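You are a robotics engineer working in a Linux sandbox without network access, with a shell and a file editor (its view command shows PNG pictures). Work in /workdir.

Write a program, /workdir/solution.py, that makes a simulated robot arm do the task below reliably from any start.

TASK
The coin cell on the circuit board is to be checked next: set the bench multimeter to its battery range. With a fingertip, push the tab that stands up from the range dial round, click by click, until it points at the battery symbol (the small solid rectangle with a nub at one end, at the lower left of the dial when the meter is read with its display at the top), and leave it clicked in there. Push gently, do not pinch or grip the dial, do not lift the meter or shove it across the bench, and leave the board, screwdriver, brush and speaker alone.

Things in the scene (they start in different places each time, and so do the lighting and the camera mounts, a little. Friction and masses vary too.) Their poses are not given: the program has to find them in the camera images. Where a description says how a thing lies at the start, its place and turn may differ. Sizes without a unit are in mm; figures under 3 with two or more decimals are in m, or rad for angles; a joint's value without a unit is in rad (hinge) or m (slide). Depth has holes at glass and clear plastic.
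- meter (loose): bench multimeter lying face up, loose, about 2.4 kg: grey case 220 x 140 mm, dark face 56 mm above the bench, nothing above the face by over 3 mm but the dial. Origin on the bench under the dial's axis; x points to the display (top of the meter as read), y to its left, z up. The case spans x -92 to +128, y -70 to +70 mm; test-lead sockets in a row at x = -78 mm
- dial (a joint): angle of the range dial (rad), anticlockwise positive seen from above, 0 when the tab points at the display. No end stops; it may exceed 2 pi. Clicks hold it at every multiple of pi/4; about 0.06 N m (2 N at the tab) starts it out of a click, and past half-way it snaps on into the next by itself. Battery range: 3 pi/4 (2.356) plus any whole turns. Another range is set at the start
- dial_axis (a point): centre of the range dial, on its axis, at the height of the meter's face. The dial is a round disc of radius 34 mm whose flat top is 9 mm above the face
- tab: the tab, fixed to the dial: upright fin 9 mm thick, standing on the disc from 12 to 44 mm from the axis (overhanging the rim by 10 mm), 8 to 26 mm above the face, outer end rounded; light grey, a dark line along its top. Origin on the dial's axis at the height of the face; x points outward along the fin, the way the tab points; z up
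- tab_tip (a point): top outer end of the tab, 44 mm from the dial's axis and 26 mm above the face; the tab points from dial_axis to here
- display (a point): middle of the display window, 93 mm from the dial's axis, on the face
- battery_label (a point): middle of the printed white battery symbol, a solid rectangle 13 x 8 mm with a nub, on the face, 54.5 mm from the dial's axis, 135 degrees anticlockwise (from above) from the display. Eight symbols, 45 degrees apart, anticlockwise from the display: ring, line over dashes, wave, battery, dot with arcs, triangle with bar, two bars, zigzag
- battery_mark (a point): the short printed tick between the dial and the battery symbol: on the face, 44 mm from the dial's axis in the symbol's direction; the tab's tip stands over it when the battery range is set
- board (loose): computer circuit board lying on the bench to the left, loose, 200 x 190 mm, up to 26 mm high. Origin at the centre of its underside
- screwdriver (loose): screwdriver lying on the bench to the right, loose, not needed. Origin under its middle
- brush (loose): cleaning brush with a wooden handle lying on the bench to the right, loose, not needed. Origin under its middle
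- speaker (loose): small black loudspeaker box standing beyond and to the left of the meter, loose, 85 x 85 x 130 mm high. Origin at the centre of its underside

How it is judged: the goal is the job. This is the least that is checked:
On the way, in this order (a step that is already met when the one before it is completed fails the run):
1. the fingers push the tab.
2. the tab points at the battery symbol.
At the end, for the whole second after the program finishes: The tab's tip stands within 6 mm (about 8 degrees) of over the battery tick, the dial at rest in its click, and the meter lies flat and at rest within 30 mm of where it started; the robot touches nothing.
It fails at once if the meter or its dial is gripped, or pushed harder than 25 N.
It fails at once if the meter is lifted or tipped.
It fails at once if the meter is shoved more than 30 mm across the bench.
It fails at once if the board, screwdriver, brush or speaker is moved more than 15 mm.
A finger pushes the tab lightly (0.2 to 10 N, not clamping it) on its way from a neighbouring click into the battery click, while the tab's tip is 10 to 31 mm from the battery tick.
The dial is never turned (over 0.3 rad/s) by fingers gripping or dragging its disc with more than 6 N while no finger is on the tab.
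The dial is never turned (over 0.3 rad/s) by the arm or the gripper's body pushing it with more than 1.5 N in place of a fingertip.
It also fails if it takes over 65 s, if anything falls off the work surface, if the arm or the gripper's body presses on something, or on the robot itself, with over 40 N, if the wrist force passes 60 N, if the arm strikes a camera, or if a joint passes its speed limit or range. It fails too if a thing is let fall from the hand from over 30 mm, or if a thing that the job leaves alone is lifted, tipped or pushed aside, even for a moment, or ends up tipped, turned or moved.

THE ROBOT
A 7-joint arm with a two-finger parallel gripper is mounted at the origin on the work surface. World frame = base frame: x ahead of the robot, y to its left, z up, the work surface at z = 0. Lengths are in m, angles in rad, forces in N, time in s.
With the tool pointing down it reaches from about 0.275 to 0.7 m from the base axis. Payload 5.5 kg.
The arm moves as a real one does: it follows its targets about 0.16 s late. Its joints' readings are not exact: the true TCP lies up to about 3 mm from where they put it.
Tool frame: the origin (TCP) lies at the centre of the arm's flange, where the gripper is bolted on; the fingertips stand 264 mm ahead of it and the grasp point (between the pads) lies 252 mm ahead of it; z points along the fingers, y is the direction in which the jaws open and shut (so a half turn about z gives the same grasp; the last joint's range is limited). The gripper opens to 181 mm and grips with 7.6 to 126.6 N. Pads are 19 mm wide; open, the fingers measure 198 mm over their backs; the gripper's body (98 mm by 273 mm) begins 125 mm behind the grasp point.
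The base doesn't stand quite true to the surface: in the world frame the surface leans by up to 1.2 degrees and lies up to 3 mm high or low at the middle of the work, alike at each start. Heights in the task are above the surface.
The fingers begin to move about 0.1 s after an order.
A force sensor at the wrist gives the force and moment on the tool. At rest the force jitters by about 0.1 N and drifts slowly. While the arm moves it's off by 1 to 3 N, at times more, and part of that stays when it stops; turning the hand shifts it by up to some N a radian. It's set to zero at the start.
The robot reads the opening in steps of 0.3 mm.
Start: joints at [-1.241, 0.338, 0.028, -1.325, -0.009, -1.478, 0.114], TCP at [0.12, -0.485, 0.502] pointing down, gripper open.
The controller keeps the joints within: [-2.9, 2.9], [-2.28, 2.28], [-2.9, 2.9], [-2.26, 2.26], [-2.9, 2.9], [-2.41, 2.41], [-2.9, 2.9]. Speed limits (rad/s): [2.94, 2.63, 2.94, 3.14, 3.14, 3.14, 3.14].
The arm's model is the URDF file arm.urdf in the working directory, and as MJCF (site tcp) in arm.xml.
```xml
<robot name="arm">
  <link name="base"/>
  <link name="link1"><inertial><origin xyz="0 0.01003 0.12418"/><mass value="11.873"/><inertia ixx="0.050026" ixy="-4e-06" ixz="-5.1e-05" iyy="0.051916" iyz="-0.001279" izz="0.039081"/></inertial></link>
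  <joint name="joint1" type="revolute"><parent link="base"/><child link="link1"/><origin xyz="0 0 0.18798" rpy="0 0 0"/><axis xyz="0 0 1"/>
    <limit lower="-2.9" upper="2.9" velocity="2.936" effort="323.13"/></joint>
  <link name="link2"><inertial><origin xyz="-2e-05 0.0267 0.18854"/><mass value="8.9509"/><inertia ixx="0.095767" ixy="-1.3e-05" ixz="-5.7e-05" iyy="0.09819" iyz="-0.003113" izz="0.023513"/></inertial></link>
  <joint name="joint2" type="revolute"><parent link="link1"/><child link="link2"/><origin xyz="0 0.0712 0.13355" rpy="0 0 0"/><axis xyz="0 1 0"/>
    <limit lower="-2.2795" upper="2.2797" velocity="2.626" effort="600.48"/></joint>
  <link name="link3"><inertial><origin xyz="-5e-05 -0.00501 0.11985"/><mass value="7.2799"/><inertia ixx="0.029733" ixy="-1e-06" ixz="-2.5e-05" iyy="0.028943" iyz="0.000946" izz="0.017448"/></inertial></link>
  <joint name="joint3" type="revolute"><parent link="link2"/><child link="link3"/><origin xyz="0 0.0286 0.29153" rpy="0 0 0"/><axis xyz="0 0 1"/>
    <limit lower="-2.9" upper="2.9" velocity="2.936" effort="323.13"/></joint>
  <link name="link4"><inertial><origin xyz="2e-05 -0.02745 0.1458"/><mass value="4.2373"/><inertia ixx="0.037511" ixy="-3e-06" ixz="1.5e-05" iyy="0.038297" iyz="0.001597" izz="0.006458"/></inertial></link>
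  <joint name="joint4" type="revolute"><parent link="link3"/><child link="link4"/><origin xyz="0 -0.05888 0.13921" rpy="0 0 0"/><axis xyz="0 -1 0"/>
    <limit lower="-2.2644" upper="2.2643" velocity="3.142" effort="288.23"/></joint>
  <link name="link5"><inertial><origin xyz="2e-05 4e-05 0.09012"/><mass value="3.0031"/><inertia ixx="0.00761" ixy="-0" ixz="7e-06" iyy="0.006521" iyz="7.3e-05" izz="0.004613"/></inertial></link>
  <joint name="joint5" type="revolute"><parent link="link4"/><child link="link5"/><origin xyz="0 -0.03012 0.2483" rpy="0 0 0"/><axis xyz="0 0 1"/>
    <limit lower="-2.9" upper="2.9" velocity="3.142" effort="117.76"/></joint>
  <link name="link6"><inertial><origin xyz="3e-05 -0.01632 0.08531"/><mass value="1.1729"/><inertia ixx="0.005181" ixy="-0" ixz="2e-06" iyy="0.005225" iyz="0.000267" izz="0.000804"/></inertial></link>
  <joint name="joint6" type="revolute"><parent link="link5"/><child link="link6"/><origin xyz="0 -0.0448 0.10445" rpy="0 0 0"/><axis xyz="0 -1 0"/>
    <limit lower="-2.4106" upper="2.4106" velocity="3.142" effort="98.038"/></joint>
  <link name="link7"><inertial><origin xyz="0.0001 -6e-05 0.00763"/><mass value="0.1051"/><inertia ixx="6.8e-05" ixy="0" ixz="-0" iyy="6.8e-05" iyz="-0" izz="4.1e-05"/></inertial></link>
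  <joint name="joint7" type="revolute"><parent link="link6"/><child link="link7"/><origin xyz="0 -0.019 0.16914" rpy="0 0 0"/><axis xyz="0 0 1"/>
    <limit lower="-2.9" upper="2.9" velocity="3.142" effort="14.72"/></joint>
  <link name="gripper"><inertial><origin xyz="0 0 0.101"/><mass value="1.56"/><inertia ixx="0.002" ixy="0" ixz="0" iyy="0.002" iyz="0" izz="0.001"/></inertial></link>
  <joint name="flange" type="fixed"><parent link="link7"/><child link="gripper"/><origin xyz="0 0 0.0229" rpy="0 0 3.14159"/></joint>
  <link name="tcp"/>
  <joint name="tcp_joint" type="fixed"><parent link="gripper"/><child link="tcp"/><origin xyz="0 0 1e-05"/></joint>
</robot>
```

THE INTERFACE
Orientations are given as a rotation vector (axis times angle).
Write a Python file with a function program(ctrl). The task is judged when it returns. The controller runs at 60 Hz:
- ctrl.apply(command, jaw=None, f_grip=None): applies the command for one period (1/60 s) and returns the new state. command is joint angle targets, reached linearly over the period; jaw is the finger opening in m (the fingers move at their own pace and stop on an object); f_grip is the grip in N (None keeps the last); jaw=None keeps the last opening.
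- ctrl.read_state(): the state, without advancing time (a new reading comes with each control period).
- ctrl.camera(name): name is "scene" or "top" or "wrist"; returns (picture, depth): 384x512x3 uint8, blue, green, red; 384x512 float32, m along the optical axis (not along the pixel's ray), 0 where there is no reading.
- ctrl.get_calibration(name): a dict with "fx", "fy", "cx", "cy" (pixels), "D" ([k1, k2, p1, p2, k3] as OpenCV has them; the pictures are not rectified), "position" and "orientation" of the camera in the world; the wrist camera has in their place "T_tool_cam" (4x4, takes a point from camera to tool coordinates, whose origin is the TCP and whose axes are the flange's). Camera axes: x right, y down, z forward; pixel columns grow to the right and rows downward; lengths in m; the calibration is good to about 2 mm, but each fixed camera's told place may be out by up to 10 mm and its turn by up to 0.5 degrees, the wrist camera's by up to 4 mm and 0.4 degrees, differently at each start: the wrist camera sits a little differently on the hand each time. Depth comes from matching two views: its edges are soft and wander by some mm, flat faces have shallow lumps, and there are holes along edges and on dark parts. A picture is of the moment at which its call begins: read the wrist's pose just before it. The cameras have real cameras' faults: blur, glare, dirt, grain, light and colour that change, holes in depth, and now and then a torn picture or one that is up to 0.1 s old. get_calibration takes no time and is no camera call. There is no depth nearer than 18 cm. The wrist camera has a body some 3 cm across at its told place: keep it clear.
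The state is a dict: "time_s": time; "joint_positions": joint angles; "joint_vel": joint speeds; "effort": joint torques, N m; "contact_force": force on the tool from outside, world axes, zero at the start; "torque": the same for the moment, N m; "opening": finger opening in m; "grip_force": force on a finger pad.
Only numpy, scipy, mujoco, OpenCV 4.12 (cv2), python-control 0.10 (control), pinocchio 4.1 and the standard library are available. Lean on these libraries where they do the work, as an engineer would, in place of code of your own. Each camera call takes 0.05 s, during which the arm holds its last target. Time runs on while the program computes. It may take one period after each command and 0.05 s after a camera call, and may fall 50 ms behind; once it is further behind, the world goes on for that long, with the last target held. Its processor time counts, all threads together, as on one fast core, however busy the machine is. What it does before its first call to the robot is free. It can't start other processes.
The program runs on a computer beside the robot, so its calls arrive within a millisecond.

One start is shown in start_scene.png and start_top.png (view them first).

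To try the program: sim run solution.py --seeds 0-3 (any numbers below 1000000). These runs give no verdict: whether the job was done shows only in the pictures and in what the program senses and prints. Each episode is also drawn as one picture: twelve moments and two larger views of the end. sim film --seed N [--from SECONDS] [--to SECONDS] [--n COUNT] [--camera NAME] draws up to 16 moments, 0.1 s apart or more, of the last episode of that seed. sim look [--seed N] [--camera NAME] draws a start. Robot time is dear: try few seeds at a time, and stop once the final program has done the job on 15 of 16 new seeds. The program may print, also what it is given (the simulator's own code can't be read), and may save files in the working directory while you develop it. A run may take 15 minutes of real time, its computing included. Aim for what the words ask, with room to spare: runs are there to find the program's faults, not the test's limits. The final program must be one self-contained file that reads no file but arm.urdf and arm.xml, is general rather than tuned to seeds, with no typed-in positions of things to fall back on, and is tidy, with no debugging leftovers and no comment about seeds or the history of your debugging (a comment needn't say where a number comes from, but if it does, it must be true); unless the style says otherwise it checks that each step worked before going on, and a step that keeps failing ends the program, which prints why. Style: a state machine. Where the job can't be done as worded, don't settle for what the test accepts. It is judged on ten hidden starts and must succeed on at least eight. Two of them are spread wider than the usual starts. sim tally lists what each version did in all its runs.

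View /workdir/start_scene.png

View /workdir/start_top.png

```bash
cd /workdir; ls -la; cat arm.xml; sim --help; nproc
```

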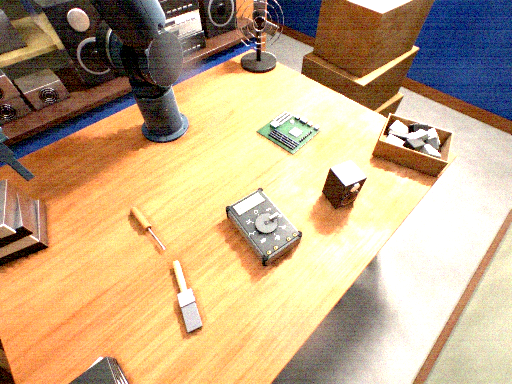

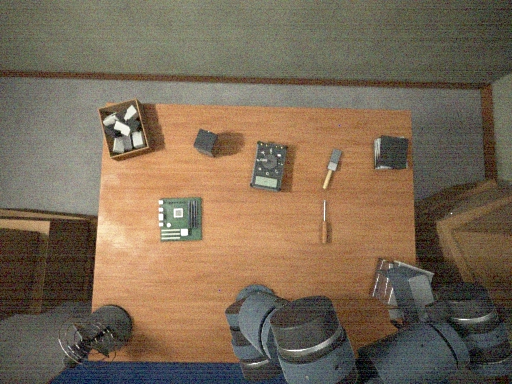

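```text
total 804
drwxr-xr-x  3 agent agent   4096 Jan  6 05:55 .
drwxr-xr-x 23 root  root    4096 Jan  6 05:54 ..
-rw-r--r--  1 agent agent   3491 Jan  1  1970 arm.urdf
-rw-r--r--  1 agent agent   2424 Jan  1  1970 arm.xml
drwxr-xr-x  2 agent agent   4096 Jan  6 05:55 pics
-rw-r--r--  1 agent agent 384006 Jan  1  1970 start_scene.png
-rw-r--r--  1 agent agent 413956 Jan  1  1970 start_top.png
<mujoco model="arm">
  <compiler angle="radian" eulerseq="XYZ"/>
  <worldbody>
    <body name="link1" pos="0 0 0.18798" euler="0 0 0">
      <joint name="joint1" axis="0 0 1" range="-2.9 2.9" armature="12.3"/>
      <inertial pos="0 0.01003 0.12418" mass="11.873" fullinertia="0.050026 0.051916 0.039081 -4e-06 -5.1e-05 -0.001279"/>
      <body name="link2" pos="0 0.0712 0.13355" euler="0 0 0">
        <joint name="joint2" axis="0 1 0" range="-2.2795 2.2797" armature="33.9"/>
        <inertial pos="-2e-05 0.0267 0.18854" mass="8.9509" fullinertia="0.095767 0.09819 0.023513 -1.3e-05 -5.7e-05 -0.003113"/>
        <body name="link3" pos="0 0.0286 0.29153" euler="0 0 0">
          <joint name="joint3" axis="0 0 1" range="-2.9 2.9" armature="11.5"/>
          <inertial pos="-5e-05 -0.00501 0.11985" mass="7.2799" fullinertia="0.029733 0.028943 0.017448 -1e-06 -2.5e-05 0.000946"/>
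          <body name="link4" pos="0 -0.05888 0.13921" euler="0 0 0">
            <joint name="joint4" axis="0 -1 0" range="-2.2644 2.2643" armature="6.8"/>
            <inertial pos="2e-05 -0.02745 0.1458" mass="4.2373" fullinertia="0.037511 0.038297 0.006458 -3e-06 1.5e-05 0.001597"/>
            <body name="link5" pos="0 -0.03012 0.2483" euler="0 0 0">
              <joint name="joint5" axis="0 0 1" range="-2.9 2.9" armature="0.751"/>
              <inertial pos="2e-05 4e-05 0.09012" mass="3.0031" fullinertia="0.00761 0.006521 0.004613 -0 7e-06 7.3e-05"/>
              <body name="link6" pos="0 -0.0448 0.10445" euler="0 0 0">
                <joint name="joint6" axis="0 -1 0" range="-2.4106 2.4106" armature="0.694"/>
                <inertial pos="3e-05 -0.01632 0.08531" mass="1.1729" fullinertia="0.005181 0.005225 0.000804 -0 2e-06 0.000267"/>
                <body name="link7" pos="0 -0.019 0.16914" euler="0 0 0">
                  <joint name="joint7" axis="0 0 1" range="-2.9 2.9" armature="0.0962"/>
                  <inertial pos="0.0001 -6e-05 0.00763" mass="0.1051" fullinertia="6.8e-05 6.8e-05 4.1e-05 0 -0 -0"/>
                  <body name="gripper" pos="0 0 0.0229" euler="0 0 3.14159">
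                    <inertial pos="0 0 0.101" mass="1.56" diaginertia="0.002 0.002 0.001"/>
                    <site name="tcp" pos="0 0 1e-05"/>
                  </body>
                </body>
              </body>
            </body>
          </body>
        </body>
      </body>
    </body>
  </worldbody>
</mujoco>usage: sim [-h] {run,look,film,tally} ...

positional arguments:
  {run,look,film,tally}

options:
  -h, --help            show this help message and exit
4
```

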